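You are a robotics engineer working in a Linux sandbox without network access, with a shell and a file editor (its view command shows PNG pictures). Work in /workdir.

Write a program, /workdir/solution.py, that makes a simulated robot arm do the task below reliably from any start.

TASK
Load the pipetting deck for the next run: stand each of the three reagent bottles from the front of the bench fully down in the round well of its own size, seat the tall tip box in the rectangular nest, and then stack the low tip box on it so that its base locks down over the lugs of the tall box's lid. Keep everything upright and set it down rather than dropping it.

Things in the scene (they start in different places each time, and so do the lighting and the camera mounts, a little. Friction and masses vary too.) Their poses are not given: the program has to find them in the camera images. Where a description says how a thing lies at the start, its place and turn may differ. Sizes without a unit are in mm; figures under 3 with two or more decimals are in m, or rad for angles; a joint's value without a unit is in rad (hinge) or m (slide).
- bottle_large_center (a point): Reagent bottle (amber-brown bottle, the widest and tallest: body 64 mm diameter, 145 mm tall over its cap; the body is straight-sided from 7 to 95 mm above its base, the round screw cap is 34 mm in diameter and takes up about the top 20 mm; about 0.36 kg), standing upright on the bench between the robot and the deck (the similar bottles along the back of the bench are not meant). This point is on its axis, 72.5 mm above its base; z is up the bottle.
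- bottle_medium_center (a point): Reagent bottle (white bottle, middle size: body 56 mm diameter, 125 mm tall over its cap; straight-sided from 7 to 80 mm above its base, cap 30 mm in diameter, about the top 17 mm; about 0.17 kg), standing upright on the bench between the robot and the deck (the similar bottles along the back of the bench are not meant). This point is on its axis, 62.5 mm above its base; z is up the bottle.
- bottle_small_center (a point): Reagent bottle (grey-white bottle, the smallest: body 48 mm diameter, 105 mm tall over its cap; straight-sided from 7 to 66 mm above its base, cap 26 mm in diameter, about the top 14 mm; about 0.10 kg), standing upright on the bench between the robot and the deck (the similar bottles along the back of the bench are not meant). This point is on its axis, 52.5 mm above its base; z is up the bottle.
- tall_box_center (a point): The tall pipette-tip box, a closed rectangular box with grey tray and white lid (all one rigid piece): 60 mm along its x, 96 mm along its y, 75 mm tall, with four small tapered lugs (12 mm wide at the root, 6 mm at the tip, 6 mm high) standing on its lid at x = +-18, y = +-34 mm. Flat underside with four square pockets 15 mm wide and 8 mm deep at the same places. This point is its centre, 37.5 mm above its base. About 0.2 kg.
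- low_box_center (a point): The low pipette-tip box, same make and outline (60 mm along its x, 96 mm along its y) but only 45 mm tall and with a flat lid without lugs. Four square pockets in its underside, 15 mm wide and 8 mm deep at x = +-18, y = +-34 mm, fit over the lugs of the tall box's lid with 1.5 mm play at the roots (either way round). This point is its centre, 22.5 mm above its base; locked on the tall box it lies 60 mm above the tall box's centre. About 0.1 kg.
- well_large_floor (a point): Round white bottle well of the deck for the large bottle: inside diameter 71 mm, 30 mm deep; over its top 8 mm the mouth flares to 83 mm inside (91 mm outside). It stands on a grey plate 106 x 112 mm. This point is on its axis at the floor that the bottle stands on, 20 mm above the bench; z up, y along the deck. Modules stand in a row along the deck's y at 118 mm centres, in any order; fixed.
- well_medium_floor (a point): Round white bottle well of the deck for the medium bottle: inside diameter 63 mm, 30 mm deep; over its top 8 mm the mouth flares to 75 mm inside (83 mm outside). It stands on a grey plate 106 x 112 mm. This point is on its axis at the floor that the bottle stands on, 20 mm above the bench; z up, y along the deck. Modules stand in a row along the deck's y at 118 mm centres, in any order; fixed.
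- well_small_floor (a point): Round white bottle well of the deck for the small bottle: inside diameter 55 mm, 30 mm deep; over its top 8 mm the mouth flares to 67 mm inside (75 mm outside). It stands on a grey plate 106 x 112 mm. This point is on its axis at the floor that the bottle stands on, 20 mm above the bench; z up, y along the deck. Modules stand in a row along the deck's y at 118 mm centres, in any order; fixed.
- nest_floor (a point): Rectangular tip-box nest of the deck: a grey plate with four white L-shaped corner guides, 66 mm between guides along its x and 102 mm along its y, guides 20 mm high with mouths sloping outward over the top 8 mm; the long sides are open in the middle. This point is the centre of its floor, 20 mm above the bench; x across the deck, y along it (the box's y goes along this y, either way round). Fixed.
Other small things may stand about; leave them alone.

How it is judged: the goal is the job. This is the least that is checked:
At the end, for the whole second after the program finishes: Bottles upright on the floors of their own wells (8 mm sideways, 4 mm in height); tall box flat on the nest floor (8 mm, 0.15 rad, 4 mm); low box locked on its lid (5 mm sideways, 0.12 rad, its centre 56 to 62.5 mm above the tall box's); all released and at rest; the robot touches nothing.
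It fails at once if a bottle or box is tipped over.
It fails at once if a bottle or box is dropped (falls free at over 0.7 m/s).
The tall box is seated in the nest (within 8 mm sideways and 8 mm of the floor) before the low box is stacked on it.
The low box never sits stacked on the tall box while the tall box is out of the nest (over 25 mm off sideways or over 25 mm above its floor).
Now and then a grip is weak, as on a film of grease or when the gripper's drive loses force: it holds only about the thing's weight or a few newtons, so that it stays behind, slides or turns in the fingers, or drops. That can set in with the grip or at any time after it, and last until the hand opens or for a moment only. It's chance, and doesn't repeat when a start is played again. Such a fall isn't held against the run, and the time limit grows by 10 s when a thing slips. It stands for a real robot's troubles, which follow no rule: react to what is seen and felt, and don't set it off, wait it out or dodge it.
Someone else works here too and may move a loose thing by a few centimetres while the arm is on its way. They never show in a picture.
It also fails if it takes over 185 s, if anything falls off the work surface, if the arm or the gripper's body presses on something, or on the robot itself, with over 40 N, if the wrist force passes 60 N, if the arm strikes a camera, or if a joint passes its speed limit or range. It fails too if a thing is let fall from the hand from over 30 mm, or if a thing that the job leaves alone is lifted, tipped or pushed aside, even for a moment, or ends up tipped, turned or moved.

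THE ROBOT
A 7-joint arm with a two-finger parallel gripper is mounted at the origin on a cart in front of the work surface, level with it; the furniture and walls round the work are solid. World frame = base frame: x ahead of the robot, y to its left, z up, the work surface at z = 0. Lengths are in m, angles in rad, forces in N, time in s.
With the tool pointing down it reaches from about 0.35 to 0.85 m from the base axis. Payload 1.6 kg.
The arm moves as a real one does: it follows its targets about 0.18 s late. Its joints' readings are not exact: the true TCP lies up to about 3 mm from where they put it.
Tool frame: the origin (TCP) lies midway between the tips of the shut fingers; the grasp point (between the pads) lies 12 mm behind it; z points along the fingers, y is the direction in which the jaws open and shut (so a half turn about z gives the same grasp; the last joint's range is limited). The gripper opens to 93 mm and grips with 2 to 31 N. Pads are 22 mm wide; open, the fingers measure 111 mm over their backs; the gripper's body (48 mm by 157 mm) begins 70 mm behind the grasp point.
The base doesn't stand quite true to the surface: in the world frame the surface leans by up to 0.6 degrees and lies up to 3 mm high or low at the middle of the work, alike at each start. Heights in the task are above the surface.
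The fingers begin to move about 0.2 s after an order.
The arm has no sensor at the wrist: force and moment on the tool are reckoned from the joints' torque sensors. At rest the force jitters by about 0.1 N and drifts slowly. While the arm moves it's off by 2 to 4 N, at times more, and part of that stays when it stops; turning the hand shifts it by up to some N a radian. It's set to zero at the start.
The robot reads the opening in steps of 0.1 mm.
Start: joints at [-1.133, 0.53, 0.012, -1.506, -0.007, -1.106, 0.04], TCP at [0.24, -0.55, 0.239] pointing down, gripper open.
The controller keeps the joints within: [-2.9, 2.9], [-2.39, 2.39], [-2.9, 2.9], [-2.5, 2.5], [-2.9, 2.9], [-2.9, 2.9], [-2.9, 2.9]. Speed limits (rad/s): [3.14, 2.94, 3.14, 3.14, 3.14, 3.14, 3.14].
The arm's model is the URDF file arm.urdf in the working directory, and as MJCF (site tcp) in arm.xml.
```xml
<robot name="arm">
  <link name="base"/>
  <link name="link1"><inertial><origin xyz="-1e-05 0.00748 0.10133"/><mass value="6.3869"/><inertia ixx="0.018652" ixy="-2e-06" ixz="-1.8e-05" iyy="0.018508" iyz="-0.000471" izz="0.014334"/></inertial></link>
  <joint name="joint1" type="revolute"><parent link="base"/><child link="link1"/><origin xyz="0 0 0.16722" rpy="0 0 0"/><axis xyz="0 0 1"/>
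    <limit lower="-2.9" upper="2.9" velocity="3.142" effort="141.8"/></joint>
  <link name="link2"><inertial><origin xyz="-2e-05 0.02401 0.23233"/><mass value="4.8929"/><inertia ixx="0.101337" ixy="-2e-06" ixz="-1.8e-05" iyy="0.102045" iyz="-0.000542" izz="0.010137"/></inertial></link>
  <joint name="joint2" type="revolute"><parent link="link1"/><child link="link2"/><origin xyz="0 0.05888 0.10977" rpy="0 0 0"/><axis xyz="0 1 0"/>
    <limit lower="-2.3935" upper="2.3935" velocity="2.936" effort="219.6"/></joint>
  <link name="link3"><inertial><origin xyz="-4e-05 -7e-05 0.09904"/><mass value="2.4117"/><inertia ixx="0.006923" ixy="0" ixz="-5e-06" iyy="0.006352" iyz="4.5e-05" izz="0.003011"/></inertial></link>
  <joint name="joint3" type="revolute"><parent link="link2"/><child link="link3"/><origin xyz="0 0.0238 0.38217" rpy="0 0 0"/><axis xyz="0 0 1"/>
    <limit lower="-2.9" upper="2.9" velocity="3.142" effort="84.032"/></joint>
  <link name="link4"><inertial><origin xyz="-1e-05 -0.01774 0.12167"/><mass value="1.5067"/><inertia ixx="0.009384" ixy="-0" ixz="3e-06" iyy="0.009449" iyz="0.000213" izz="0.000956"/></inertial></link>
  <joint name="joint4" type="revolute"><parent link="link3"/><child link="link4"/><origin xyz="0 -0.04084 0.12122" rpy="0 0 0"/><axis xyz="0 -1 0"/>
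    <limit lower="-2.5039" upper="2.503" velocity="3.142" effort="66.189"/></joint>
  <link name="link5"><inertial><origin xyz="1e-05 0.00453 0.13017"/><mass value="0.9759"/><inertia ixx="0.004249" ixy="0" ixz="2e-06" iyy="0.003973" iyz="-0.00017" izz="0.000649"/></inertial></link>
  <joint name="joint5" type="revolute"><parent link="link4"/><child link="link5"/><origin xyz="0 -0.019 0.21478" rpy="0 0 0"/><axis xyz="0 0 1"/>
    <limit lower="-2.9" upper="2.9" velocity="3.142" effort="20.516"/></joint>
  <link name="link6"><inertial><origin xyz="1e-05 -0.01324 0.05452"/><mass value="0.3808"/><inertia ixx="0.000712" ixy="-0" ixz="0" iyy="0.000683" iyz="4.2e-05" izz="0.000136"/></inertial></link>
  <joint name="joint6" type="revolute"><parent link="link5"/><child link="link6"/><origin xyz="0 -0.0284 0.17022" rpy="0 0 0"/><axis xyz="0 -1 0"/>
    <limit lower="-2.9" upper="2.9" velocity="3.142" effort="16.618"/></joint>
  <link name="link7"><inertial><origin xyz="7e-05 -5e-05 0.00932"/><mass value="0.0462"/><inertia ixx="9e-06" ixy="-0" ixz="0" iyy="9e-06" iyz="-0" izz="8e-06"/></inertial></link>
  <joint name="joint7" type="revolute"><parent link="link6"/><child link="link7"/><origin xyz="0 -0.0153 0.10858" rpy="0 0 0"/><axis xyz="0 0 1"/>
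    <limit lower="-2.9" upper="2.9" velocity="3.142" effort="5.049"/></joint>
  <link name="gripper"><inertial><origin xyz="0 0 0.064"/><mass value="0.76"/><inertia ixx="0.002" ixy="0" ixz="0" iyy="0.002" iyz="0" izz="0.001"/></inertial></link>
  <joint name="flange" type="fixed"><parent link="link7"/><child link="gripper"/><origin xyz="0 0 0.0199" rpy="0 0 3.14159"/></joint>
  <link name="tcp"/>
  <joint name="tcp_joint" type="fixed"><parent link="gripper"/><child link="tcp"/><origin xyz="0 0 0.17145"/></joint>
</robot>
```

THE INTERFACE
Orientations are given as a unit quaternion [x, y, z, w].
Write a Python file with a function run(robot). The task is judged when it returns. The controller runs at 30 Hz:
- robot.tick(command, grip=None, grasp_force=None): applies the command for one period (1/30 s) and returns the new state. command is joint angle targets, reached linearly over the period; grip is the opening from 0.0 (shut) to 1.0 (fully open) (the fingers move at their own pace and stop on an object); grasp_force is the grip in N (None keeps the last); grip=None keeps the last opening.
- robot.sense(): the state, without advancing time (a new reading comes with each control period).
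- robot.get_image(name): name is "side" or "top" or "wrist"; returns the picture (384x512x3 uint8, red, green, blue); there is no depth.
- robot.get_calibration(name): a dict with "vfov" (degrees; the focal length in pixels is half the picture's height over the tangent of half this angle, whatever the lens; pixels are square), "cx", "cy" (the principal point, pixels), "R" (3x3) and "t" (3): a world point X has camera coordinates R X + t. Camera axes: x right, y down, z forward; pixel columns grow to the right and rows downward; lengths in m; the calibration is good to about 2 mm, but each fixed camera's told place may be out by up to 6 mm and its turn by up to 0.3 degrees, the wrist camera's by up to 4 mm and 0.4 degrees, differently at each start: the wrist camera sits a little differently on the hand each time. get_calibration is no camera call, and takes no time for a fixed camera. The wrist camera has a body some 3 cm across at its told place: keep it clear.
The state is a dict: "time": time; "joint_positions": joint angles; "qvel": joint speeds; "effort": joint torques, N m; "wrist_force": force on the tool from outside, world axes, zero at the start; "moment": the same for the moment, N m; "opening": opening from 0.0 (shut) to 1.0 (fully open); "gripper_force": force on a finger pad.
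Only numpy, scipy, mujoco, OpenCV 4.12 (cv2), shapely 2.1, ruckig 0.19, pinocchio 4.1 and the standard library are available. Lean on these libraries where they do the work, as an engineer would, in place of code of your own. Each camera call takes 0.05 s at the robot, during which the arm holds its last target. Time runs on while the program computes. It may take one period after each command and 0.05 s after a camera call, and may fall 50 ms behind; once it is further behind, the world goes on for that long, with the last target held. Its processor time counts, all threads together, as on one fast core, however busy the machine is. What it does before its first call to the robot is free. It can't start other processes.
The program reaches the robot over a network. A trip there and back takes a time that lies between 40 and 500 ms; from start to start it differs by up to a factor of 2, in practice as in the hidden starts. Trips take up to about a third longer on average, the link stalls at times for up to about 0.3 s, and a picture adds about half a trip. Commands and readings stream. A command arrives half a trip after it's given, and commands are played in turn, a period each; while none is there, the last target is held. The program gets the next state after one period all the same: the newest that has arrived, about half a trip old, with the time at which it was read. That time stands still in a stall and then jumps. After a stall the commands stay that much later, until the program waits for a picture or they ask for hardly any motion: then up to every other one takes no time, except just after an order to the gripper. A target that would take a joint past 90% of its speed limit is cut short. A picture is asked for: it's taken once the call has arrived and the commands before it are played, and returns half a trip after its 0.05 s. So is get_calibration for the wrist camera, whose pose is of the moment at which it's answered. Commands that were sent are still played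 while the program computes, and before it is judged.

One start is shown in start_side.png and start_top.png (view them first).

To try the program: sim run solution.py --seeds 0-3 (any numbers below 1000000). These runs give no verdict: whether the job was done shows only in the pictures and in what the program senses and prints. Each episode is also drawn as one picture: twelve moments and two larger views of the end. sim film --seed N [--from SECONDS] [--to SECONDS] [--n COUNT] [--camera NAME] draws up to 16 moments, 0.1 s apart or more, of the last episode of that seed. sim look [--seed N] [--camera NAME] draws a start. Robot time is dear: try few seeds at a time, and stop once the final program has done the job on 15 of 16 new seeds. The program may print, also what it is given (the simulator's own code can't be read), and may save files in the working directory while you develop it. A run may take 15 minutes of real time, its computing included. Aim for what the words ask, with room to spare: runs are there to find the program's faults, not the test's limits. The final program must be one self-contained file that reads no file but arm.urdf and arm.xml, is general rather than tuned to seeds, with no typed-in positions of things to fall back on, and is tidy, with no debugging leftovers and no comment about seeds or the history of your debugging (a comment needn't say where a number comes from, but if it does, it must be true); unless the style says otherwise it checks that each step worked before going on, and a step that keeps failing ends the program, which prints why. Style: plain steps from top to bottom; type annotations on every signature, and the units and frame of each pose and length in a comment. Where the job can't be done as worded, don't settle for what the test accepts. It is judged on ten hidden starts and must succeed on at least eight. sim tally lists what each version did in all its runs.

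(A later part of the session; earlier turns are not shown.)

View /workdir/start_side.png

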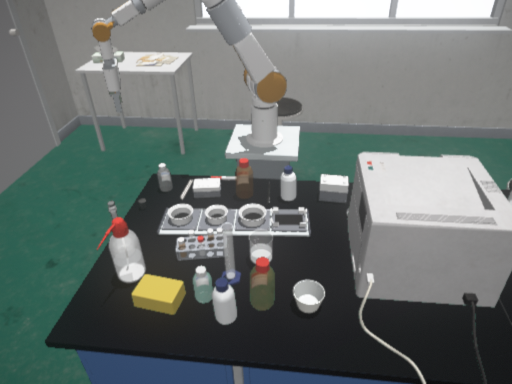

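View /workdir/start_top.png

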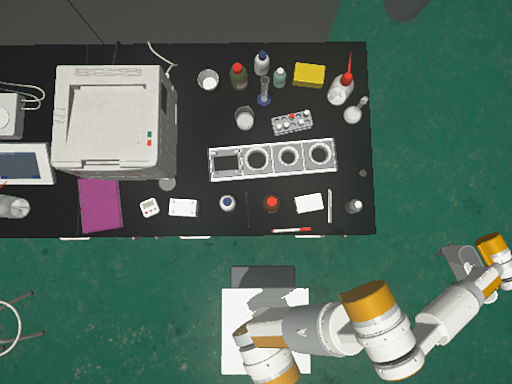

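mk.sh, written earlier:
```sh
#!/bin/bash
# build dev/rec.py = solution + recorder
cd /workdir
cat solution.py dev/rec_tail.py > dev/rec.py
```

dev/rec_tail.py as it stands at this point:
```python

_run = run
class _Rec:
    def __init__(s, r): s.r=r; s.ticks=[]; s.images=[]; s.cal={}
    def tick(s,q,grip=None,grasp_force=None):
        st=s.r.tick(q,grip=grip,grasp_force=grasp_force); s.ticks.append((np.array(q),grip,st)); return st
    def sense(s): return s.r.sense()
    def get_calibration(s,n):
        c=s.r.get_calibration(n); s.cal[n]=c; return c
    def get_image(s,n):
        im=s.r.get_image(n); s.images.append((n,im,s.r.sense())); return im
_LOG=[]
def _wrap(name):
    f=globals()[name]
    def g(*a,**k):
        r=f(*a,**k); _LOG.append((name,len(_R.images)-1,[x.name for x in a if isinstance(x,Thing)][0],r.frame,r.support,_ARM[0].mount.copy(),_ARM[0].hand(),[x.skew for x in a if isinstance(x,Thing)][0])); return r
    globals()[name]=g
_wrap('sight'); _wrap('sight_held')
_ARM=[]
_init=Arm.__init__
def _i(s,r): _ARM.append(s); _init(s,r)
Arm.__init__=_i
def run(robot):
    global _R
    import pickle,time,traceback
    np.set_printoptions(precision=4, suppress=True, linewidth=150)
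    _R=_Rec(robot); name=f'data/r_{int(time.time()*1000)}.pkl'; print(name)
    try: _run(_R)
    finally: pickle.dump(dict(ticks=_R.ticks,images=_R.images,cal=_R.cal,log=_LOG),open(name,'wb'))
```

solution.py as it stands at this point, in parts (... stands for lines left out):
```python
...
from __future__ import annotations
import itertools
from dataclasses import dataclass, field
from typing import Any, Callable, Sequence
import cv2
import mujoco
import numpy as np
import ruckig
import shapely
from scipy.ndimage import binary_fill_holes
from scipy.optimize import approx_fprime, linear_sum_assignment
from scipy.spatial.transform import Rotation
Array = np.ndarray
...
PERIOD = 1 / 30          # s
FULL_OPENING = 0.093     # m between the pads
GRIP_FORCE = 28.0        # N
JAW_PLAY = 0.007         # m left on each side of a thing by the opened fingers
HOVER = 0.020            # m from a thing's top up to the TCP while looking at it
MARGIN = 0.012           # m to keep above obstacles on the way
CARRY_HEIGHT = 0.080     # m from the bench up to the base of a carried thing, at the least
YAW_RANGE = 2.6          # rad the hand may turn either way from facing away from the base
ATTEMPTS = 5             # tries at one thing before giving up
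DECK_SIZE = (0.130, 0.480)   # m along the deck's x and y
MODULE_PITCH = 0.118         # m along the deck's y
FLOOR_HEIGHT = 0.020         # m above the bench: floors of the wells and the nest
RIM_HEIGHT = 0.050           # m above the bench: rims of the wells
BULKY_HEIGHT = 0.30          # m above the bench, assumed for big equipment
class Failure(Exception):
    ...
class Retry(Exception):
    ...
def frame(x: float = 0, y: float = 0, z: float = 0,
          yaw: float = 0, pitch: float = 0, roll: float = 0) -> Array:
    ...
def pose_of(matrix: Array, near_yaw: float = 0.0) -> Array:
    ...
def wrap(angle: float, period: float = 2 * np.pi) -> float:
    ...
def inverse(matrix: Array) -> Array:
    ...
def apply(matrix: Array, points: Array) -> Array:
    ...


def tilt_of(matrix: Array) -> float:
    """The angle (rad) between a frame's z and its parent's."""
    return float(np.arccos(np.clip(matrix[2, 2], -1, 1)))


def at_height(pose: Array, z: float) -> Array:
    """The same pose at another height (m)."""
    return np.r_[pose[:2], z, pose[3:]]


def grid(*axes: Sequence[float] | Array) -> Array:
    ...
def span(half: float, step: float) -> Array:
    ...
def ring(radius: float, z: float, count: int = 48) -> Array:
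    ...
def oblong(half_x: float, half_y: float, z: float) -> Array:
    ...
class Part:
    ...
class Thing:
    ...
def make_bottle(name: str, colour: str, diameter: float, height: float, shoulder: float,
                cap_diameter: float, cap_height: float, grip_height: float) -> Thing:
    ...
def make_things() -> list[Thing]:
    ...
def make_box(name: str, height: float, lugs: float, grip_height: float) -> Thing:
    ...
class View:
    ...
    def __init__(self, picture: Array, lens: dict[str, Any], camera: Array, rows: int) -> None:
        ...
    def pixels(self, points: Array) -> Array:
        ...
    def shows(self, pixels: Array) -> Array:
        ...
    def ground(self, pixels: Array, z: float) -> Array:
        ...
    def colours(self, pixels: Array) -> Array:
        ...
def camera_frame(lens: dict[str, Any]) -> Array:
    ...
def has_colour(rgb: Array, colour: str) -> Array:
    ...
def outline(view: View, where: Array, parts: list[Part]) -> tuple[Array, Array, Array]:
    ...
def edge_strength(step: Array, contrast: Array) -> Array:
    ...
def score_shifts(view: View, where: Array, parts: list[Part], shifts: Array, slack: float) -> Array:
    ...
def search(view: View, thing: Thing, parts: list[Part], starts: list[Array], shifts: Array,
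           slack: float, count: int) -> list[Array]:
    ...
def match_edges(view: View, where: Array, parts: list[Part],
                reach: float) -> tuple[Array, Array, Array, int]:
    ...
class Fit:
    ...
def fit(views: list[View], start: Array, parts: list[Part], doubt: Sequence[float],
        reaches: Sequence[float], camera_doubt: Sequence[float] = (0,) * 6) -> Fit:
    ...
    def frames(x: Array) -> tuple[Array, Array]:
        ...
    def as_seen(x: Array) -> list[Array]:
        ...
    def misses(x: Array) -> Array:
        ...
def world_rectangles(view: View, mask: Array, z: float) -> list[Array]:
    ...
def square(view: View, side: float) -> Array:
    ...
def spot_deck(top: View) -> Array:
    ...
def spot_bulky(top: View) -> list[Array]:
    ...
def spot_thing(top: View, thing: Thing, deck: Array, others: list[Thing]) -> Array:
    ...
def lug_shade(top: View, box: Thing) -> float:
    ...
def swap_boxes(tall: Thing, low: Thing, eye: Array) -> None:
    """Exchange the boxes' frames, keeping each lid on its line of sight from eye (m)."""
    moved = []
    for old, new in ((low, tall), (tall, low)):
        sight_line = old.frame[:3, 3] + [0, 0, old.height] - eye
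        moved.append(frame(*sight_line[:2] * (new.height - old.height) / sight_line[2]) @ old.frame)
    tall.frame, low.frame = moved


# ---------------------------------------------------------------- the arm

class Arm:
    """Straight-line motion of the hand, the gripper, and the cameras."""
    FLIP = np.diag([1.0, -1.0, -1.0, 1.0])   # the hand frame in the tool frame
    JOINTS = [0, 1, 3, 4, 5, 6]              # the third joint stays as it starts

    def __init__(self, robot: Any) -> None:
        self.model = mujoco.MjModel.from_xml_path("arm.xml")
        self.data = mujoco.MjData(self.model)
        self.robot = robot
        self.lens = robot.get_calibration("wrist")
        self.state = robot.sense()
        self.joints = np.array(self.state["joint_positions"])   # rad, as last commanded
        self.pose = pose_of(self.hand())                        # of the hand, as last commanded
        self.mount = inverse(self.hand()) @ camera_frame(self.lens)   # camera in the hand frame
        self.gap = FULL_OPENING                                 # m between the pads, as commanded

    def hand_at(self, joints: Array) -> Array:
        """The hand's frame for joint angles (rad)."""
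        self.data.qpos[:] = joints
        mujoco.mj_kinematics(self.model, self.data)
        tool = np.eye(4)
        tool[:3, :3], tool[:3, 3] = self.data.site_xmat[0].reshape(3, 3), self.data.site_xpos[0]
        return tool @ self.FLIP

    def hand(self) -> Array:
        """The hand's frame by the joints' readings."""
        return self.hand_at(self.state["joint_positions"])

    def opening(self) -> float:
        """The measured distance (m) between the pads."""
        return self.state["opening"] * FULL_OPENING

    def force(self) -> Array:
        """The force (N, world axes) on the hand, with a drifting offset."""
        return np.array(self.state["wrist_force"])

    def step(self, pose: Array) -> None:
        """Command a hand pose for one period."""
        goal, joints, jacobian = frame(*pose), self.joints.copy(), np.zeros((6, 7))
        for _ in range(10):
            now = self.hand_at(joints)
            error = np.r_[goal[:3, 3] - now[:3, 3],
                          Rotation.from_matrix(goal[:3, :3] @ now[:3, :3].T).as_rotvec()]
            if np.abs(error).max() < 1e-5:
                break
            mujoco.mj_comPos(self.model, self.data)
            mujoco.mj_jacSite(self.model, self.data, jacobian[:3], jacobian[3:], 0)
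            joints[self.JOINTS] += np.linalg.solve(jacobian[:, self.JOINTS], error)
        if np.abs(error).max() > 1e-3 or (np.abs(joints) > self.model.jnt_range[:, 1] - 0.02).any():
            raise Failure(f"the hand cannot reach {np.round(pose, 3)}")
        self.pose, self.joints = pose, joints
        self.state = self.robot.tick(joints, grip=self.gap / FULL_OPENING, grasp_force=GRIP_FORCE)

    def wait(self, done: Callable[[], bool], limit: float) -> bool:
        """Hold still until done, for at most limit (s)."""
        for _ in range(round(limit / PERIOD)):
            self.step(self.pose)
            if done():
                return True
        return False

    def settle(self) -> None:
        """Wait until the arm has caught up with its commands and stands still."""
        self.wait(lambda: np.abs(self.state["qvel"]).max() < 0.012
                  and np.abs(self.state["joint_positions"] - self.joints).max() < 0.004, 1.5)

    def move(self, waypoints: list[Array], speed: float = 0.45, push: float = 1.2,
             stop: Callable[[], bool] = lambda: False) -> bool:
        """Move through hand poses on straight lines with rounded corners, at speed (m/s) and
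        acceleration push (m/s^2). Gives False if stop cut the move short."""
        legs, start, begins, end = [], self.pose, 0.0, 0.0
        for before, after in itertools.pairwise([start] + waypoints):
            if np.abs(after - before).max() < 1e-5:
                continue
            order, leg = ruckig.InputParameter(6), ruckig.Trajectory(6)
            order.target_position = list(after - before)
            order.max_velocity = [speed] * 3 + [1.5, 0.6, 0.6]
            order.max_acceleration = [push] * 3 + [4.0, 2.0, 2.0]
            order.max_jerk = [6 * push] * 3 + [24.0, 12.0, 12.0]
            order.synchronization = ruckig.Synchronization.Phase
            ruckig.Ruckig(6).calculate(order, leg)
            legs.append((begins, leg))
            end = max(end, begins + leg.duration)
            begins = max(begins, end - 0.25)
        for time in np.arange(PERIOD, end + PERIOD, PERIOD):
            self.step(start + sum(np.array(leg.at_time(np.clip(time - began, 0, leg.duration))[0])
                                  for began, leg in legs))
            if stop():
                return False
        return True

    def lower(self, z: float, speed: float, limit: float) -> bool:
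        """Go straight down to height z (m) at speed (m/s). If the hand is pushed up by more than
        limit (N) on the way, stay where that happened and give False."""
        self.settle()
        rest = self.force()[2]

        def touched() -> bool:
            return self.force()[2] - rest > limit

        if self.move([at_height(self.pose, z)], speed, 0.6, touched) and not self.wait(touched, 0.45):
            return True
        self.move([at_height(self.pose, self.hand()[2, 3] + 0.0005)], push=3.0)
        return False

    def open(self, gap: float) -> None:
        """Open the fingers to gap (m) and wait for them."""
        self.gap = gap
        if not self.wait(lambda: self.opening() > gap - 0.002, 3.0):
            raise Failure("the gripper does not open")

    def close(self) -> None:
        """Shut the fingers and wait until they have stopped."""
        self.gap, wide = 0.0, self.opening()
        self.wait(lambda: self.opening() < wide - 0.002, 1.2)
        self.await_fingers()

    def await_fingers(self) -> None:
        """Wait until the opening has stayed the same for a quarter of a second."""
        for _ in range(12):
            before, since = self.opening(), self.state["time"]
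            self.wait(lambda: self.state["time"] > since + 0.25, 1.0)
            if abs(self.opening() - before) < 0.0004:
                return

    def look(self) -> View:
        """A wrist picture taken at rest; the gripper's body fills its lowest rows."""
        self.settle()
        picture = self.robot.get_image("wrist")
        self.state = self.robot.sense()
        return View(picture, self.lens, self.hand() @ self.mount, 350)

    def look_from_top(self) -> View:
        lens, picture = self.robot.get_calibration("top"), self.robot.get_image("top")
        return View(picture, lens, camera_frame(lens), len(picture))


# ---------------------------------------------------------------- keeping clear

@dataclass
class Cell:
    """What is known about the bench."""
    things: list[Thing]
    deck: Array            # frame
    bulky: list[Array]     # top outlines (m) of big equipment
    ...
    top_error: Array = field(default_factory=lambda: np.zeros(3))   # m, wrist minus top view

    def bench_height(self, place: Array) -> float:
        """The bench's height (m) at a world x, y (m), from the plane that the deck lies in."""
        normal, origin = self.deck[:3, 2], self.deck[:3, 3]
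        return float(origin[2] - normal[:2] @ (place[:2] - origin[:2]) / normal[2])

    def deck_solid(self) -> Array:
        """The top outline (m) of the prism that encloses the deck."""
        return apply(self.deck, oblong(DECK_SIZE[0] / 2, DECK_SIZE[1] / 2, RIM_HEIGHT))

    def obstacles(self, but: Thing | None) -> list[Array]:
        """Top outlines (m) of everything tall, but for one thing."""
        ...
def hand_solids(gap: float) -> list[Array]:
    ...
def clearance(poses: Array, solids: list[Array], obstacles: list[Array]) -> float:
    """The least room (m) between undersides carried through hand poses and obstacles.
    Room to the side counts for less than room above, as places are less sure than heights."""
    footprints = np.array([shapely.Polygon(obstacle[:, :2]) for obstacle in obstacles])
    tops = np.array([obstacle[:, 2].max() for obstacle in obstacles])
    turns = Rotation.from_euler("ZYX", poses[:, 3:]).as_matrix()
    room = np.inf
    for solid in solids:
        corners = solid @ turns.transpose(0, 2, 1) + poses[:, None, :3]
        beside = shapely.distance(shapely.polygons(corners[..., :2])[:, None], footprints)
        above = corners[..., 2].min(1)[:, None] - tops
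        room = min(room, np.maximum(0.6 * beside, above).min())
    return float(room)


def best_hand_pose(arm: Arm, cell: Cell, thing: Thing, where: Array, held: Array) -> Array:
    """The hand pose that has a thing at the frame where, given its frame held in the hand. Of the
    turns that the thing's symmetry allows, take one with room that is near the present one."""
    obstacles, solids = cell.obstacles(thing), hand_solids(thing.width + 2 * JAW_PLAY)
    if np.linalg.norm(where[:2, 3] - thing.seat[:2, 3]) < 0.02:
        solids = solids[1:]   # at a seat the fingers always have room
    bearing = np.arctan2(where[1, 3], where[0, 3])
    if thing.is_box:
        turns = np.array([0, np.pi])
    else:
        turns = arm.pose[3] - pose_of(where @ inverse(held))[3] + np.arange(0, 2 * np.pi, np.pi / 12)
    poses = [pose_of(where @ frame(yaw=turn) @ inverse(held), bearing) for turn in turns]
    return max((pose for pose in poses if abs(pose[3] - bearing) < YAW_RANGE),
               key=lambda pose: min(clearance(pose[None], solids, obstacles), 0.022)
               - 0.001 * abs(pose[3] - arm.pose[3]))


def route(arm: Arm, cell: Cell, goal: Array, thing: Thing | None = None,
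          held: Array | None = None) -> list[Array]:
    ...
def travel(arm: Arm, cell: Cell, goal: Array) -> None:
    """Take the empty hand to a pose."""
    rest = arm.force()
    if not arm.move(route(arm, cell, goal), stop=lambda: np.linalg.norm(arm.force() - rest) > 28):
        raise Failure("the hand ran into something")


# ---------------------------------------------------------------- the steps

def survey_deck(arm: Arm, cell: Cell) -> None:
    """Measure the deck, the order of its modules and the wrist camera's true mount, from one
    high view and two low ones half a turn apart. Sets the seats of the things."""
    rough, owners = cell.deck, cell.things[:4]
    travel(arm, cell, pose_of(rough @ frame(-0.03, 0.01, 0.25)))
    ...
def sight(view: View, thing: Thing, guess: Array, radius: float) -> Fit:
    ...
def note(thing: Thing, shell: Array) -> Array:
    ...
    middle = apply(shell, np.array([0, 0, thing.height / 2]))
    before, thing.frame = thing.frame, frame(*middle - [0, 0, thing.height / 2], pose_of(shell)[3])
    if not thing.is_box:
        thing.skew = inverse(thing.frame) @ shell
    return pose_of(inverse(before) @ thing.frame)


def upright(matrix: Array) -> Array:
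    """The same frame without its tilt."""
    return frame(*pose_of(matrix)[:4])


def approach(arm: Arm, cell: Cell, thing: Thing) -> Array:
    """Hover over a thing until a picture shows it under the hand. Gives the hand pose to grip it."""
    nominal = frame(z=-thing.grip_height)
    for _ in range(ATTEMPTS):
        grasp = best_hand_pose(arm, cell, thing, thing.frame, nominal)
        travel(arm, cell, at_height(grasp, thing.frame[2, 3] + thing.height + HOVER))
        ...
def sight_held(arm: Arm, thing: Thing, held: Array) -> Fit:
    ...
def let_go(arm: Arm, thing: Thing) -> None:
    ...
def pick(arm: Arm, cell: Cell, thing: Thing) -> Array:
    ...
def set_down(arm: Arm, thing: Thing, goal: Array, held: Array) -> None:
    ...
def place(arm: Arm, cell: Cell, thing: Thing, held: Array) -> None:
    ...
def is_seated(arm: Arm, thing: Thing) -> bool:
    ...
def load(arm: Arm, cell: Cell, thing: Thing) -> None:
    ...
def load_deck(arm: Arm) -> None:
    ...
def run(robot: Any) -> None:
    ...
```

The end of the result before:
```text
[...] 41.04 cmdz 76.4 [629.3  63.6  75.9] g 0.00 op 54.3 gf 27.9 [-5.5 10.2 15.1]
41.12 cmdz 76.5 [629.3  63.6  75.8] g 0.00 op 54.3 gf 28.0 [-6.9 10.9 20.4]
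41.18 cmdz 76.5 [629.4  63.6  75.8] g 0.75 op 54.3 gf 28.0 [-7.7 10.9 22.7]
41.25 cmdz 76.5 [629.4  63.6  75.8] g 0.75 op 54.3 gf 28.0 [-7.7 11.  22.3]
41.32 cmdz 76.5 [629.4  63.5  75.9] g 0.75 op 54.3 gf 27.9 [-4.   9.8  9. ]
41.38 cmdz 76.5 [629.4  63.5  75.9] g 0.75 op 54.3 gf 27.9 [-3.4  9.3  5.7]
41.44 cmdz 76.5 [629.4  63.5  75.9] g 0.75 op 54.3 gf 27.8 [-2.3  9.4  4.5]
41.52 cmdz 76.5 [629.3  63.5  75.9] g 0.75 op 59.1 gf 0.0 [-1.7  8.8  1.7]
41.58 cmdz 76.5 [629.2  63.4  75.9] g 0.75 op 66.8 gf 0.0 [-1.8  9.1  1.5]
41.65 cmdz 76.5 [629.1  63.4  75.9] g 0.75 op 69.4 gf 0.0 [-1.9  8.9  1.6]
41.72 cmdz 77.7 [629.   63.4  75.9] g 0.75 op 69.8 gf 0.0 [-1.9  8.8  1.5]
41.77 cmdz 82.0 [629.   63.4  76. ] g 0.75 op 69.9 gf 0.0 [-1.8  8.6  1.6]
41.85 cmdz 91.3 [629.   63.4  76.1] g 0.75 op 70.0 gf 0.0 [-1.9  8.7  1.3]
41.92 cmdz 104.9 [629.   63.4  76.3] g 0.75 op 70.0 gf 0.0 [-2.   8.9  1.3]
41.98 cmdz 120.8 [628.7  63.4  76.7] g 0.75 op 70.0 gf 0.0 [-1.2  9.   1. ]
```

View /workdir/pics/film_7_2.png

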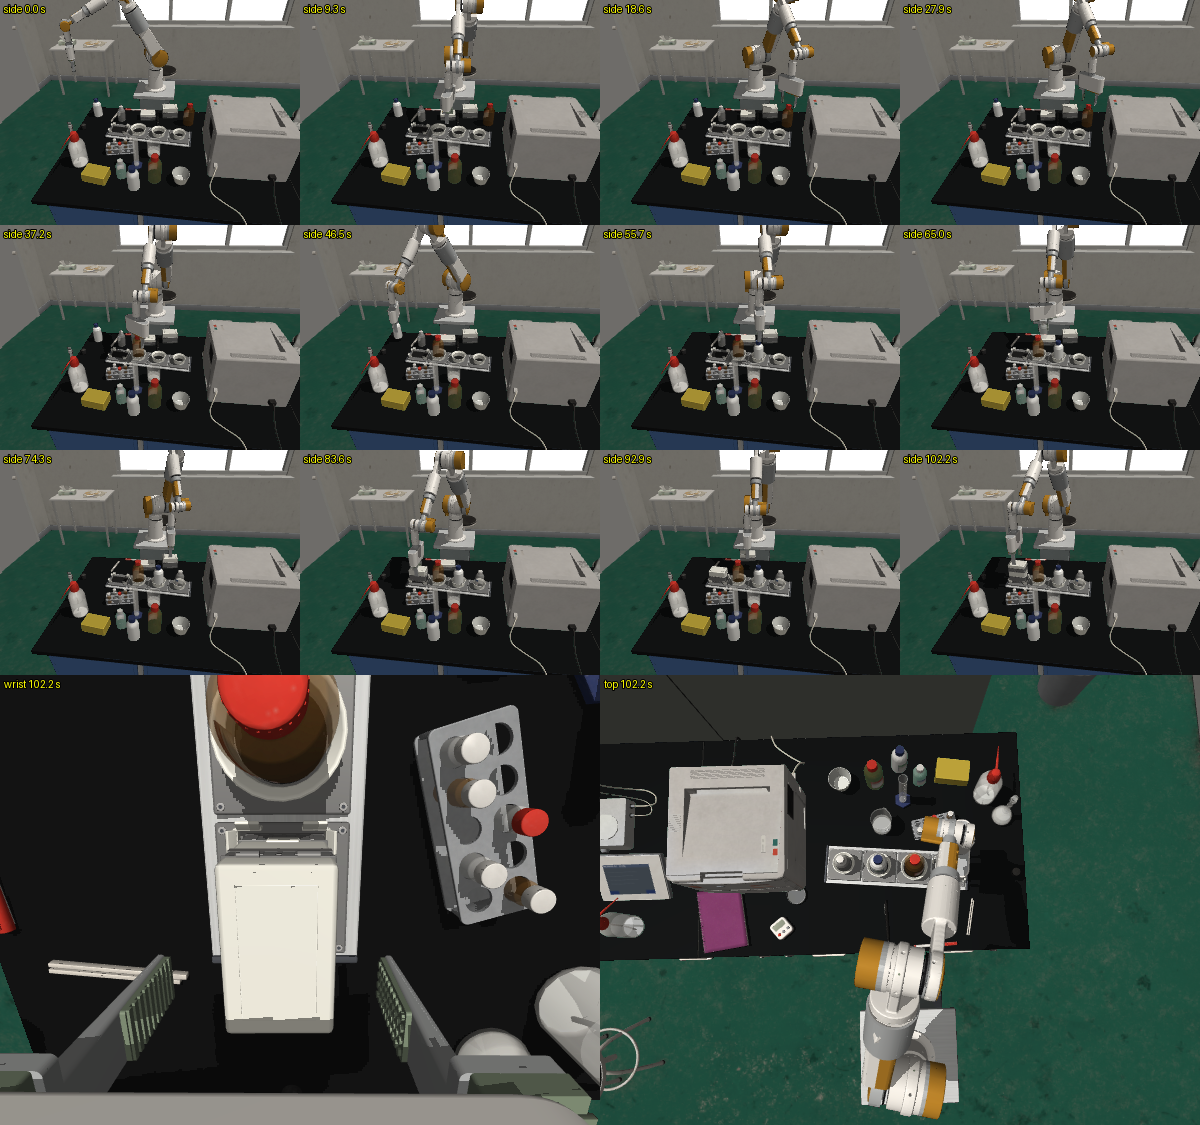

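```bash
cd /workdir; python - <<'E'
s=open('solution.py').read()
s=s.replace("np.maximum(0.6 * beside, above)","np.maximum(0.3 * beside, above)").replace("obstacles), 0.022)\n               - 0.001 *","obstacles), MARGIN)\n               - 0.0005 *")
s=s.replace('''    things: list[Thing]
    deck: Array            # frame
''','''    things: list[Thing]    # the three bottles, the tall box, the low box
    deck: Array            # frame
''')
a=s.index("# ---------------------------------------------------------------- the steps")
s=s[:a]+'''# ---------------------------------------------------------------- looking

def survey_deck(arm: Arm, cell: Cell, top: View) -> None:
    """Measure the deck, the order of its modules and the wrist camera's true mount, from one
    high view and two low ones half a turn apart. Sets the seats of the bottles and the tall box."""
    rough, owners, views = cell.deck, cell.things[:4], []
    for viewpoint in (frame(-0.03, 0.01, 0.25), frame(z=0.125, yaw=-1.57), frame(z=0.125, yaw=1.57)):
        travel(arm, cell, pose_of(rough @ viewpoint))
        views.append(arm.look())

    slots = [frame(y=MODULE_PITCH * (slot - 1.5)) for slot in range(4)]
    shifts = grid(span(0.026, 0.002), span(0.026, 0.002), [0])
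    scores = np.array([[score_shifts(views[0], rough @ slot, thing.module, shifts, 1.5)
                        for slot in slots] for thing in owners])
    order = linear_sum_assignment(scores.max(2), maximize=True)[1]
    moves = np.array([shifts[scores[owner, slot].argmax()] for owner, slot in enumerate(order)])
    turn = -np.polyfit([slots[slot][1, 3] for slot in order], moves @ rough[:3, 0], 1)[0]
    parts = [Part(apply(slots[slot], part.points), part.contrast)
             for thing, slot in zip(owners, order) for part in thing.module]
    first = fit(views[:1], frame(*moves.mean(0)) @ rough @ frame(yaw=turn), parts,
                [0.005, 0.005, 0.003, 0.02, 0, 0], (4, 3, 2))
    result = fit(views, first.frame, parts, [0.01, 0.01, 0.004, 0.03, 0.004, 0.006],
                 (14, 14, 10, 6, 3, 2, 2), [0.003, 0.003, 0.003, 0.02, 0.004, 0.004])
    if result.support < 0.6:
        raise Failure("the deck's modules do not fit the wrist pictures")

    arm.mount = arm.mount @ result.remount
    cell.deck = result.frame
    in_top = fit([top], cell.deck, parts, [0.01, 0.01, 0, 0.01, 0, 0], (4, 4, 3, 2, 2))
    cell.top_error = cell.deck[:3, 3] - in_top.frame[:3, 3]
    for thing, slot in zip(owners, order):
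        thing.seat = upright(cell.deck @ slots[slot] @ frame(z=FLOOR_HEIGHT, yaw=np.pi / 2))


def sight(view: View, thing: Thing, guess: Array, radius: float) -> Fit:
    """Find the shell of a thing in a wrist view, within radius (m) of a guessed frame."""
    yaws = span(0.06 + 9 * radius, 0.06) if thing.is_box else [0]
    starts = [guess @ frame(yaw=yaw) @ thing.skew for yaw in yaws]
    shifts = grid(span(radius, 0.0025), span(radius, 0.0025), [0])
    lean = 0.005 if thing.is_box else 0.03
    doubt = [0.004, 0.004, 0.003, 0.05 * thing.is_box, lean, lean]
    fits = [fit([view], start, thing.parts, doubt, (6, 5, 3, 2, 2))
            for start in [guess @ thing.skew] + search(view, thing, thing.parts, starts, shifts, 2.5, 2)]
    return max(fits, key=lambda result: result.support)


def sight_fallen(view: View, thing: Thing, guess: Array, heights: Array, radius: float) -> Fit:
    """Find the shell of a thing that may lean, within radius (m) of a guessed frame and with its
    base near one of the heights (m)."""
    yaws = np.arange(0, np.pi, 0.08) if thing.is_box else [0]
    shifts = grid(span(radius, 0.004), span(radius, 0.004), [0])
    doubt = [0.01, 0.01, 0.01, 0.1 * thing.is_box, 0.12, 0.12]
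    fits = [Fit(guess, np.eye(4), 0.0)]
    for z in heights:
        starts = [frame(*guess[:2, 3], z, pose_of(guess)[3] + yaw) for yaw in yaws]
        fits += [fit([view], start, thing.parts, doubt, (10, 8, 8, 6, 4, 3, 2, 2))
                 for start in search(view, thing, thing.parts, starts, shifts, 3.0, 2)]
    return max(fits, key=lambda result: result.support)


def sight_held(arm: Arm, thing: Thing, held: Array) -> Fit:
    """Measure a thing's frame in the hand, given the frame it had there before. It may have
    slid down or turned about the pads since."""
    view, hand, shell = arm.look(), arm.hand(), held @ thing.skew
    doubt = [0.002, 0.002, 0.002, 0.02 * thing.is_box, 0.01, 0.01]
    best = fit([view], hand @ shell, thing.parts, doubt, (4, 3, 2, 2))
    pads = frame(z=0.012)
    starts = [hand @ pads @ frame(pitch=pitch) @ inverse(pads) @ shell for pitch in span(0.6, 0.05)]
    shifts = grid(span(0.008, 0.002), [0], np.arange(-0.07, 0.007, 0.002)) @ hand[:3, :3].T
    for start in search(view, thing, thing.parts, starts, shifts, 2.5, 2):
        other = fit([view], start, thing.parts, doubt, (4, 3, 2, 2))
        if other.support > best.support + 0.1:
            best = other
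    return Fit(inverse(hand) @ best.frame @ inverse(thing.skew), best.remount, best.support)


def note(thing: Thing, shell: Array) -> Array:
    """Record where a thing's shell was seen; gives the shift as a pose in its former frame.
    A standing bottle's shell looks a little askew, so unless it clearly leans, a thing is taken
    to stand upright through the middle of its shell."""
    before, thing.frame = thing.frame, shell @ inverse(thing.skew)
    if tilt_of(shell) < (0.03 if thing.is_box else 0.07):
        middle = np.array([0, 0, thing.height / 2])
        thing.frame = frame(*(apply(shell, middle) - middle), pose_of(shell)[3])
        thing.skew = np.eye(4) if thing.is_box else inverse(thing.frame) @ shell
    return pose_of(inverse(before) @ thing.frame)


def find_again(arm: Arm, cell: Cell, thing: Thing) -> None:
    """Find a thing that is not where it was: from above that place, else with the top camera."""
    place = thing.frame[:3, 3]
    arm.gap = FULL_OPENING
    arm.move([at_height(arm.pose, max(arm.pose[2], 0.25))], 0.25)
    eye = apply(frame(*place[:2], 0.25, arm.pose[3]), np.array([-0.02, 0, 0]))
    travel(arm, cell, np.r_[eye, arm.pose[3], 0, 0])
    heights = np.arange(cell.bench_height(place), thing.seat[2, 3] + 0.04, 0.02)
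    seen = sight_fallen(arm.look(), thing, thing.frame, heights, 0.10)
    others = [other for other in cell.things if other is not thing]
    if seen.support > 0.65 and all(np.linalg.norm((seen.frame - other.frame)[:3, 3]) > 0.04 for other in others):
        note(thing, seen.frame)
        return
    travel(arm, cell, cell.park)
    arm.settle()
    thing.frame = cell.on_bench(spot_thing(arm.look_from_top(), thing, cell.deck, others))


def is_seated(thing: Thing) -> bool:
    """Whether a thing was last seen down in its seat."""
    error = inverse(thing.seat) @ thing.frame
    turn = wrap(pose_of(error)[3], np.pi) if thing.is_box else 0.0
    return bool(np.linalg.norm(error[:2, 3]) < 0.0055 and abs(error[2, 3]) < 0.004
                and abs(turn) < 0.1 and tilt_of(error) < 0.03)


# ---------------------------------------------------------------- the steps

def grasp_pose(arm: Arm, cell: Cell, thing: Thing) -> Array:
    """The hand pose to grip a thing where it was last seen."""
    return best_hand_pose(arm, cell, thing, thing.frame, frame(z=-thing.grip_height))


def raised(pose: Array, distance: float) -> Array:
    """A hand pose drawn back along the fingers by distance (m)."""
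    return np.r_[apply(frame(*pose), np.array([0, 0, distance])), pose[3:]]


def hover(arm: Arm, cell: Cell, thing: Thing) -> None:
    """Bring the open hand over a thing until a picture shows it there."""
    tall, low = cell.things[3:]
    for _ in range(ATTEMPTS):
        arm.gap = FULL_OPENING
        travel(arm, cell, raised(grasp_pose(arm, cell, thing), thing.height - thing.grip_height + HOVER))
        view = arm.look()
        seen = sight(view, thing, thing.frame, 0.055)
        if thing is tall and seen.support < 0.75:
            rival = sight(view, low, thing.frame, 0.055)
            if rival.support > max(seen.support + 0.1, 0.75):
                tall.frame, low.frame = low.frame, upright(rival.frame)
                continue
        if seen.support < 0.5:
            find_again(arm, cell, thing)
            continue
        moved = note(thing, seen.frame)
        if np.linalg.norm(moved[:3]) < 0.008 and abs(moved[3]) < 0.15:
            return
    raise Failure(f"the {thing.name} cannot be found standing")


def let_go(arm: Arm, thing: Thing) -> None:
    """Open the fingers and draw back from the thing, which stands at its frame."""
    arm.open(thing.width + 2 * JAW_PLAY)
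    top = apply(inverse(frame(*arm.pose)) @ thing.frame, np.array([0, 0, thing.height]))
    arm.move([raised(arm.pose, max(0.0, top[2] + HOVER))], 0.25)
    arm.gap = FULL_OPENING


def set_down(arm: Arm, thing: Thing, goal: Array, held: Array) -> None:
    """Lower the hand to the pose goal, until the thing (at the frame held in the hand) is felt
    to stand, and let go."""
    arm.move([at_height(goal, max(arm.pose[2], goal[2]))], 0.1, 0.5)
    if arm.pose[2] < goal[2] + 0.006 or arm.lower(goal[2] + 0.005, 0.04, 6.0):
        arm.lower(goal[2] - 0.003, 0.007, 4.0)
    thing.frame = upright(arm.hand() @ held)
    let_go(arm, thing)


def grip(arm: Arm, cell: Cell, thing: Thing) -> Array:
    """From above a thing, go down round it and close the fingers. Gives its frame in the hand."""
    grasp = grasp_pose(arm, cell, thing)
    arm.gap = thing.width + 2 * JAW_PLAY
    travel(arm, cell, raised(grasp, thing.height - thing.grip_height + HOVER))
    if not arm.feel_to(grasp, 0.07, 7.0):
        let_go(arm, thing)
        raise Retry("the fingers met something on the way down")
    seen = sight(arm.look(), thing, thing.frame, 0.02)
    if seen.support < 0.4 or np.linalg.norm(note(thing, seen.frame)[:2]) > 0.005:
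        let_go(arm, thing)
        raise Retry("it is not between the fingers")
    arm.close()
    if abs(arm.opening() - thing.width) > 0.005 or arm.state["gripper_force"] < 0.75 * GRIP_FORCE:
        let_go(arm, thing)
        raise Retry("the fingers did not close firmly on it")
    return inverse(arm.hand()) @ thing.frame


def lift_off(arm: Arm, thing: Thing, gripped: Array) -> Array:
    """Lift a gripped thing a little and check that it came along. Gives its frame in the hand."""
    arm.move([at_height(arm.pose, arm.pose[2] + 0.012)], 0.1, 0.5)
    held = sight_held(arm, thing, gripped).frame
    middle = np.array([0, 0, thing.grip_height])
    slid = np.linalg.norm(apply(held, middle) - apply(gripped, middle))
    if slid > 0.004 or tilt_of(inverse(gripped) @ held) > 0.06 or arm.state["gripper_force"] < 0.75 * GRIP_FORCE:
        set_down(arm, thing, pose_of(thing.frame @ inverse(held), arm.pose[3]), held)
        raise Retry("the grip is weak")
    return held


def carry(arm: Arm, cell: Cell, thing: Thing, held: Array) -> Array:
    """Carry a thing to above its seat. Gives its frame in the hand, measured there."""
    for _ in range(ATTEMPTS):
        goal = best_hand_pose(arm, cell, thing, thing.seat, held)
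        rise = max(0.025, cell.bench_height(goal) + CARRY_HEIGHT - thing.seat[2, 3])
        width = arm.opening()
        arrived = arm.move(route(arm, cell, at_height(goal, goal[2] + rise), thing, held), 0.25, 0.7,
                           lambda: abs(arm.opening() - width) > 0.002)
        thing.frame = upright(arm.hand() @ held)
        seen = sight_held(arm, thing, held)
        if arm.opening() < 0.010:
            find_again(arm, cell, thing)
            raise Retry("it slid out of the fingers")
        if seen.support > 0.45:
            held = seen.frame
        if arrived:
            return held
    raise Failure(f"the {thing.name} keeps slipping")


def load(arm: Arm, cell: Cell, thing: Thing) -> None:
    """Bring one thing to its seat and see it there, trying again when a step goes wrong."""
    hover(arm, cell, thing)
    for _ in range(ATTEMPTS):
        try:
            held = grip(arm, cell, thing)
            held = lift_off(arm, thing, held)
            held = carry(arm, cell, thing, held)
            set_down(arm, thing, best_hand_pose(arm, cell, thing, thing.seat, held), held)
        except Retry as reason:
            print(f"{thing.name}: {reason}")
        hover(arm, cell, thing)
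        if is_seated(thing):
            print(f"{thing.name}: seated")
            return
    raise Failure(f"the {thing.name} is not seated after {ATTEMPTS} tries")


def load_deck(arm: Arm) -> None:
    things = make_things()
    *bottles, tall, low = things

    top = arm.look_from_top()
    cell = Cell(things, spot_deck(top), spot_bulky(top), arm.pose)
    for index, thing in enumerate(things):
        thing.frame = spot_thing(top, thing, cell.deck, things[:index])
    if lug_shade(top, low) > lug_shade(top, tall):
        swap_boxes(tall, low, top.camera[:3, 3])

    survey_deck(arm, cell, top)
    for thing in things:
        thing.frame = cell.on_bench(thing.frame)

    # Tallest first, so that the gripper's body passes above whatever is still on the bench.
    for thing in bottles + [tall]:
        load(arm, cell, thing)
    low.seat = frame(*tall.frame[:2, 3], tall.seat[2, 3] + tall.height, pose_of(tall.frame)[3])
    load(arm, cell, low)
    arm.move([at_height(arm.pose, 0.22)], 0.25)
    arm.settle()


def run(robot: Any) -> None:
    try:
        load_deck(Arm(robot))
        print("The deck is loaded.")
    except Failure as reason:
        print(f"Stopped: {reason}.")
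'''
s=s.replace('''def at_height(''','''def upright(matrix: Array) -> Array:
    """The same frame without its tilt."""
    return frame(*pose_of(matrix)[:4])


def at_height(''')
s=s.replace('''    def deck_solid(''','''    def on_bench(self, spotted: Array) -> Array:
        """A frame spotted in the top view, corrected for that camera's error and set on the bench."""
        pose = pose_of(frame(*self.top_error) @ spotted)
        return frame(*pose[:2], self.bench_height(pose), pose[3])

    def deck_solid(''')
a=s.index("    def lower(self"); b=s.index("    def open(self")
s=s[:a]+'''    def feel_to(self, pose: Array, speed: float, limit: float) -> bool:
        """Go down to a hand pose at speed (m/s). If the hand is pushed up by more than limit (N)
        on the way, stay where that happened and give False."""
        self.settle()
        rest = self.force()[2]

        def touched() -> bool:
            return self.force()[2] - rest > limit

        if self.move([pose], speed, 0.6, touched) and not self.wait(touched, 0.45):
            return True
        self.move([np.r_[self.hand()[:3, 3] + [0, 0, 0.001], self.pose[3:]]], push=3.0)
        return False

'''+s[b:]
s=s.replace("arm.lower(goal[2] + 0.005, 0.04, 6.0)","arm.feel_to(at_height(goal, goal[2] + 0.005), 0.04, 6.0)").replace("arm.lower(goal[2] - 0.003, 0.007, 4.0)","arm.feel_to(at_height(goal, goal[2] - 0.003), 0.007, 4.0)")
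s=s.replace('''        self.gap, wide = 0.0, self.opening()
        self.wait(lambda: self.opening() < wide - 0.002, 1.2)
        self.await_fingers()

    def await_fingers(self) -> None:
        """Wait until the opening has stayed the same for a quarter of a second."""
        for _ in range(12):''','''        self.gap, wide = 0.0, self.opening()
        self.wait(lambda: self.opening() < wide - 0.002, 1.5)
        for _ in range(12):''').replace("since + 0.25","since + 0.15")
open('solution.py','w').write(s)

s=open('dev/rec_tail.py').read()
s=s.replace("_wrap('sight'); _wrap('sight_held')","""_wrap('sight'); _wrap('sight_held'); _wrap('sight_fallen')
def _say(name,fmt):
    f=globals()[name]
    def g(*a,**k):
        r=f(*a,**k); t=fmt(a,r)
        if t: print(f"{_ARM[0].state['time']:.1f} {t}")
        return r
    globals()[name]=g
def _mm(p): return ' '.join(f'{x*1000:.1f}' for x in p[:3])+' | '+' '.join(f'{x:.3f}' for x in p[3:])
_say('note',lambda a,r:f"  {a[0].name} s={_LOG[-1][4]:.2f} {_mm(r)} t={tilt_of(a[1]):.3f}" if _LOG[-1][4]<.75 or np.linalg.norm(r[:3])>.004 or tilt_of(a[1])>.055 else '')
_say('sight_held',lambda a,r:f"  held {a[1].name} s={r.support:.2f} {_mm(pose_of(inverse(a[2])@r.frame))} op {a[0].opening()*1000:.1f} gf {a[0].state['gripper_force']:.0f}" if r.support<.75 or np.abs(pose_of(inverse(a[2])@r.frame)[:3]).max()>.0015 or a[0].state['gripper_force']<25 else '')
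_say('sight_fallen',lambda a,r:f"  fallen s={r.support:.2f} {_mm(pose_of(r.frame))}")
_say('is_seated',lambda a,r:f"seated={r} s={_LOG[-1][4]:.2f} {_mm(pose_of(inverse(a[0].seat)@a[0].frame))}")
_say('survey_deck',lambda a,r:f"deck {_mm(pose_of(a[1].deck))} top {a[1].top_error}")
_ft=Arm.feel_to
def _f(s,p,v,l):
    r=_ft(s,p,v,l)
    if r==(v<.01): print(f"{s.state['time']:.1f}   feel v={v} free={r} dz={(s.hand()[2,3]-p[2])*1000:.1f}")
    return r
Arm.feel_to=_f""")
open('dev/rec_tail.py','w').write(s)
E
dev/mk.sh && sim run dev/rec.py --seeds 3-6
```

```text
seed 3: ran (130.67 s, 9.0 s of it while the program computed)
  peaks (forces smoothed over 0.04 s; joint_speed as a share of its limit): {'wrist_N': 10.7, 'joint_speed': 0.66}; upsets: ['bottle_large was moved 25 mm at 11.3 s']
  printed:
    data/r_1799223788423.pkl
    10.2 deck 623.7 24.8 2.9 | 0.021 0.002 0.005 top [-0.0006  0.0031  0.    ]
    12.4   large bottle s=1.00 -12.0 19.5 -1.2 | 0.000 0.000 0.000 t=0.011
    26.3 seated=True s=0.91 0.7 -0.0 -0.8 | -1.592 0.000 0.000
    large bottle: seated
    40.2 seated=True s=0.86 -0.6 0.6 -1.2 | -1.592 0.000 0.000
    medium bottle: seated
    56.9 seated=True s=0.90 -1.9 -0.2 0.2 | 2.074 0.000 0.000
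    small bottle: seated
    73.1   tall box s=0.52 0.5 -0.3 0.2 | -0.004 0.000 0.000 t=0.003
    73.1 seated=True s=0.52 -0.8 0.1 0.1 | 3.138 0.000 0.000
    tall box: seated
    88.6   low box s=0.68 -1.5 -0.4 7.3 | -0.001 0.000 0.000 t=0.004
    88.6 seated=False s=0.68 1.6 0.8 7.4 | -3.142 0.000 0.000
    91.0   low box s=0.79 1.4 0.7 -7.3 | -0.002 0.000 0.000 t=0.008
    98.7   low box s=0.68 -1.5 -0.2 7.8 | 0.001 0.000 0.000 t=0.004
    98.7 seated=False s=0.68 1.6 0.7 8.0 | -3.140 0.000 0.000
    101.2   low box s=0.79 1.5 0.8 -7.9 | -0.003 0.000 0.000 t=0.008
    108.6   low box s=0.68 -1.6 -0.2 8.0 | 0.001 0.000 0.000 t=0.004
    109.6   low box s=0.66 -0.6 -0.1 3.4 | 0.001 0.000 0.000 t=0.006
    109.6 seated=False s=0.66 2.4 0.7 11.5 | -3.139 0.000 0.000
    112.0   low box s=0.61 -15.1 6.4 7.5 | -0.004 0.000 0.000 t=0.002
    low box: it is not between the fingers
    113.6   low box s=0.50 -0.5 -1.5 4.6 | 0.006 0.000 0.000 t=0.004
    113.6 seated=False s=0.50 18.1 -4.1 23.6 | -3.137 0.000 0.000
    116.0   low box s=0.66 8.8 4.1 3.1 | -0.005 0.000 0.000 t=0.002
    low box: it is not between the fingers
    117.5   low box s=0.52 -9.3 6.4 -0.1 | 0.004 0.000 0.000 t=0.001
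    120.5   fallen s=0.73 627.6 -54.3 118.3 | 1.592 -0.015 -0.065
    120.5   low box s=0.73 -0.7 -17.0 -5.9 | 0.000 -0.015 -0.065 t=0.066
    125.9   fallen s=0.76 625.2 -34.7 97.0 | -1.556 0.020 0.017
    125.9   low box s=0.76 18.8 3.8 -21.4 | 3.136 -0.016 -0.064 t=0.027
    129.1   low box s=0.70 1.5 0.6 7.6 | 0.003 0.000 0.000 t=0.004
    129.1 seated=False s=0.70 1.6 0.5 6.9 | -0.000 0.000 0.000
    Stopped: the low box is not seated after 5 tries.
seed 4: ran (105.13 s, 3.52 s of it while the program computed)
  peaks (forces smoothed over 0.04 s; joint_speed as a share of its limit): {'wrist_N': 12.39, 'joint_speed': 0.51}
  printed:
    data/r_1799223788359.pkl
    10.6 deck 652.1 47.7 -1.7 | -0.075 0.002 0.005 top [ 0.0055 -0.0027 -0.    ]
    26.2 seated=True s=0.83 0.9 0.0 -1.0 | -1.496 0.000 0.000
    large bottle: seated
    43.3 seated=True s=0.95 -0.6 0.3 -1.1 | -1.496 0.000 0.000
    medium bottle: seated
    small bottle: the fingers did not close firmly on it
    51.6 seated=False s=0.98 -176.8 124.6 -21.2 | -1.496 0.000 0.000
    64.2   small bottle s=0.69 0.4 -0.9 -1.0 | 0.000 0.000 0.000 t=0.025
    64.2 seated=True s=0.69 -0.9 0.2 -1.1 | -2.281 0.000 0.000
    small bottle: seated
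    71.1   held tall box s=0.90 0.3 -0.1 -2.6 | -0.002 0.005 -0.003 op 59.8 gf 28
    80.5 seated=True s=0.84 -0.7 -0.3 0.4 | 3.140 0.000 0.000
    tall box: seated
    low box: the fingers did not close firmly on it
    88.8 seated=False s=0.92 595.9 -194.1 -98.2 | 2.395 0.000 0.000
    102.5 seated=True s=0.89 0.4 0.0 0.1 | 3.139 0.000 0.000
    low box: seated
    The deck is loaded.
seed 5: ran (115.87 s, 4.12 s of it while the program computed)
  peaks (forces smoothed over 0.04 s; joint_speed as a share of its limit): {'wrist_N': 15.38, 'joint_speed': 0.61}
  printed:
    data/r_1799223788258.pkl
    10.3 deck 636.4 -18.8 -0.6 | -0.037 0.002 0.005 top [ 0.0011 -0.0005 -0.    ]
    25.2 seated=True s=0.91 0.6 -0.1 -1.1 | -1.533 0.000 0.000
    large bottle: seated
    40.4 seated=True s=0.84 0.0 0.0 -1.2 | -1.533 0.000 0.000
    medium bottle: seated
    57.0 seated=True s=0.79 -0.2 -0.3 -1.1 | -1.271 0.000 0.000
    small bottle: seated
    59.0   tall box s=0.97 -4.4 -0.7 -0.7 | -0.006 0.000 0.000 t=0.004
    72.9 seated=True s=0.83 -0.2 0.0 -1.2 | -0.000 0.000 0.000
    tall box: seated
    88.5   low box s=0.76 1.2 0.9 7.5 | 0.002 0.000 0.000 t=0.001
    88.5 seated=False s=0.76 1.2 0.8 6.8 | 0.002 0.000 0.000
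    98.3 seated=False s=0.79 -0.1 1.8 4.5 | 0.003 0.000 0.000
    100.7   low box s=0.94 -0.9 -0.5 -5.3 | -0.001 0.000 0.000 t=0.001
    108.4   low box s=0.77 1.0 1.3 6.8 | 0.001 0.000 0.000 t=0.001
    108.4 seated=False s=0.77 1.1 1.0 6.1 | 0.001 0.000 0.000
    low box: the fingers did not close firmly on it
    113.3 seated=True s=0.78 0.8 1.7 3.6 | -0.001 0.000 0.000
    low box: seated
    The deck is loaded.
seed 6: ran (105.72 s, 2.98 s of it while the program computed)
  peaks (forces smoothed over 0.04 s; joint_speed as a share of its limit): {'wrist_N': 13.34, 'joint_speed': 0.48}
  printed:
    data/r_1799223788870.pkl
    9.9 deck 614.4 -86.5 3.3 | -0.021 0.002 0.005 top [-0.0015  0.0004  0.    ]
    25.2 seated=True s=0.86 0.7 0.1 -1.7 | -1.549 0.000 0.000
    large bottle: seated
    40.1 seated=True s=0.92 -0.2 0.3 0.1 | -1.550 0.000 0.000
    medium bottle: seated
    46.6   held small bottle s=0.90 -0.1 0.1 -0.3 | 0.000 0.002 -0.004 op 46.0 gf 12
    49.8   feel v=0.007 free=True dz=0.1
    small bottle: the grip is weak
    51.8 seated=False s=0.96 317.1 138.4 -17.7 | -1.549 0.000 0.000
    small bottle: the fingers did not close firmly on it
    57.0 seated=False s=0.95 317.1 138.2 -17.3 | -1.549 0.000 0.000
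    70.8   small bottle s=0.70 0.4 -0.0 -1.7 | 0.000 0.000 0.000 t=0.004
    70.8 seated=True s=0.70 -0.1 -0.4 -1.8 | -1.549 0.000 0.000
    small bottle: seated
    87.7 seated=True s=0.84 -0.1 -0.1 0.1 | -0.000 0.000 0.000
    tall box: seated
    103.1 seated=True s=0.81 0.1 -0.0 -0.2 | -0.000 0.000 0.000
    low box: seated
    The deck is loaded.
seed 3 drawn, picture: /workdir/pics/film_11_3.png
seed 4 drawn, picture: /workdir/pics/film_11_4.png
seed 5 drawn, picture: /workdir/pics/film_11_5.png
seed 6 drawn, picture: /workdir/pics/film_11_6.png
4 run
```

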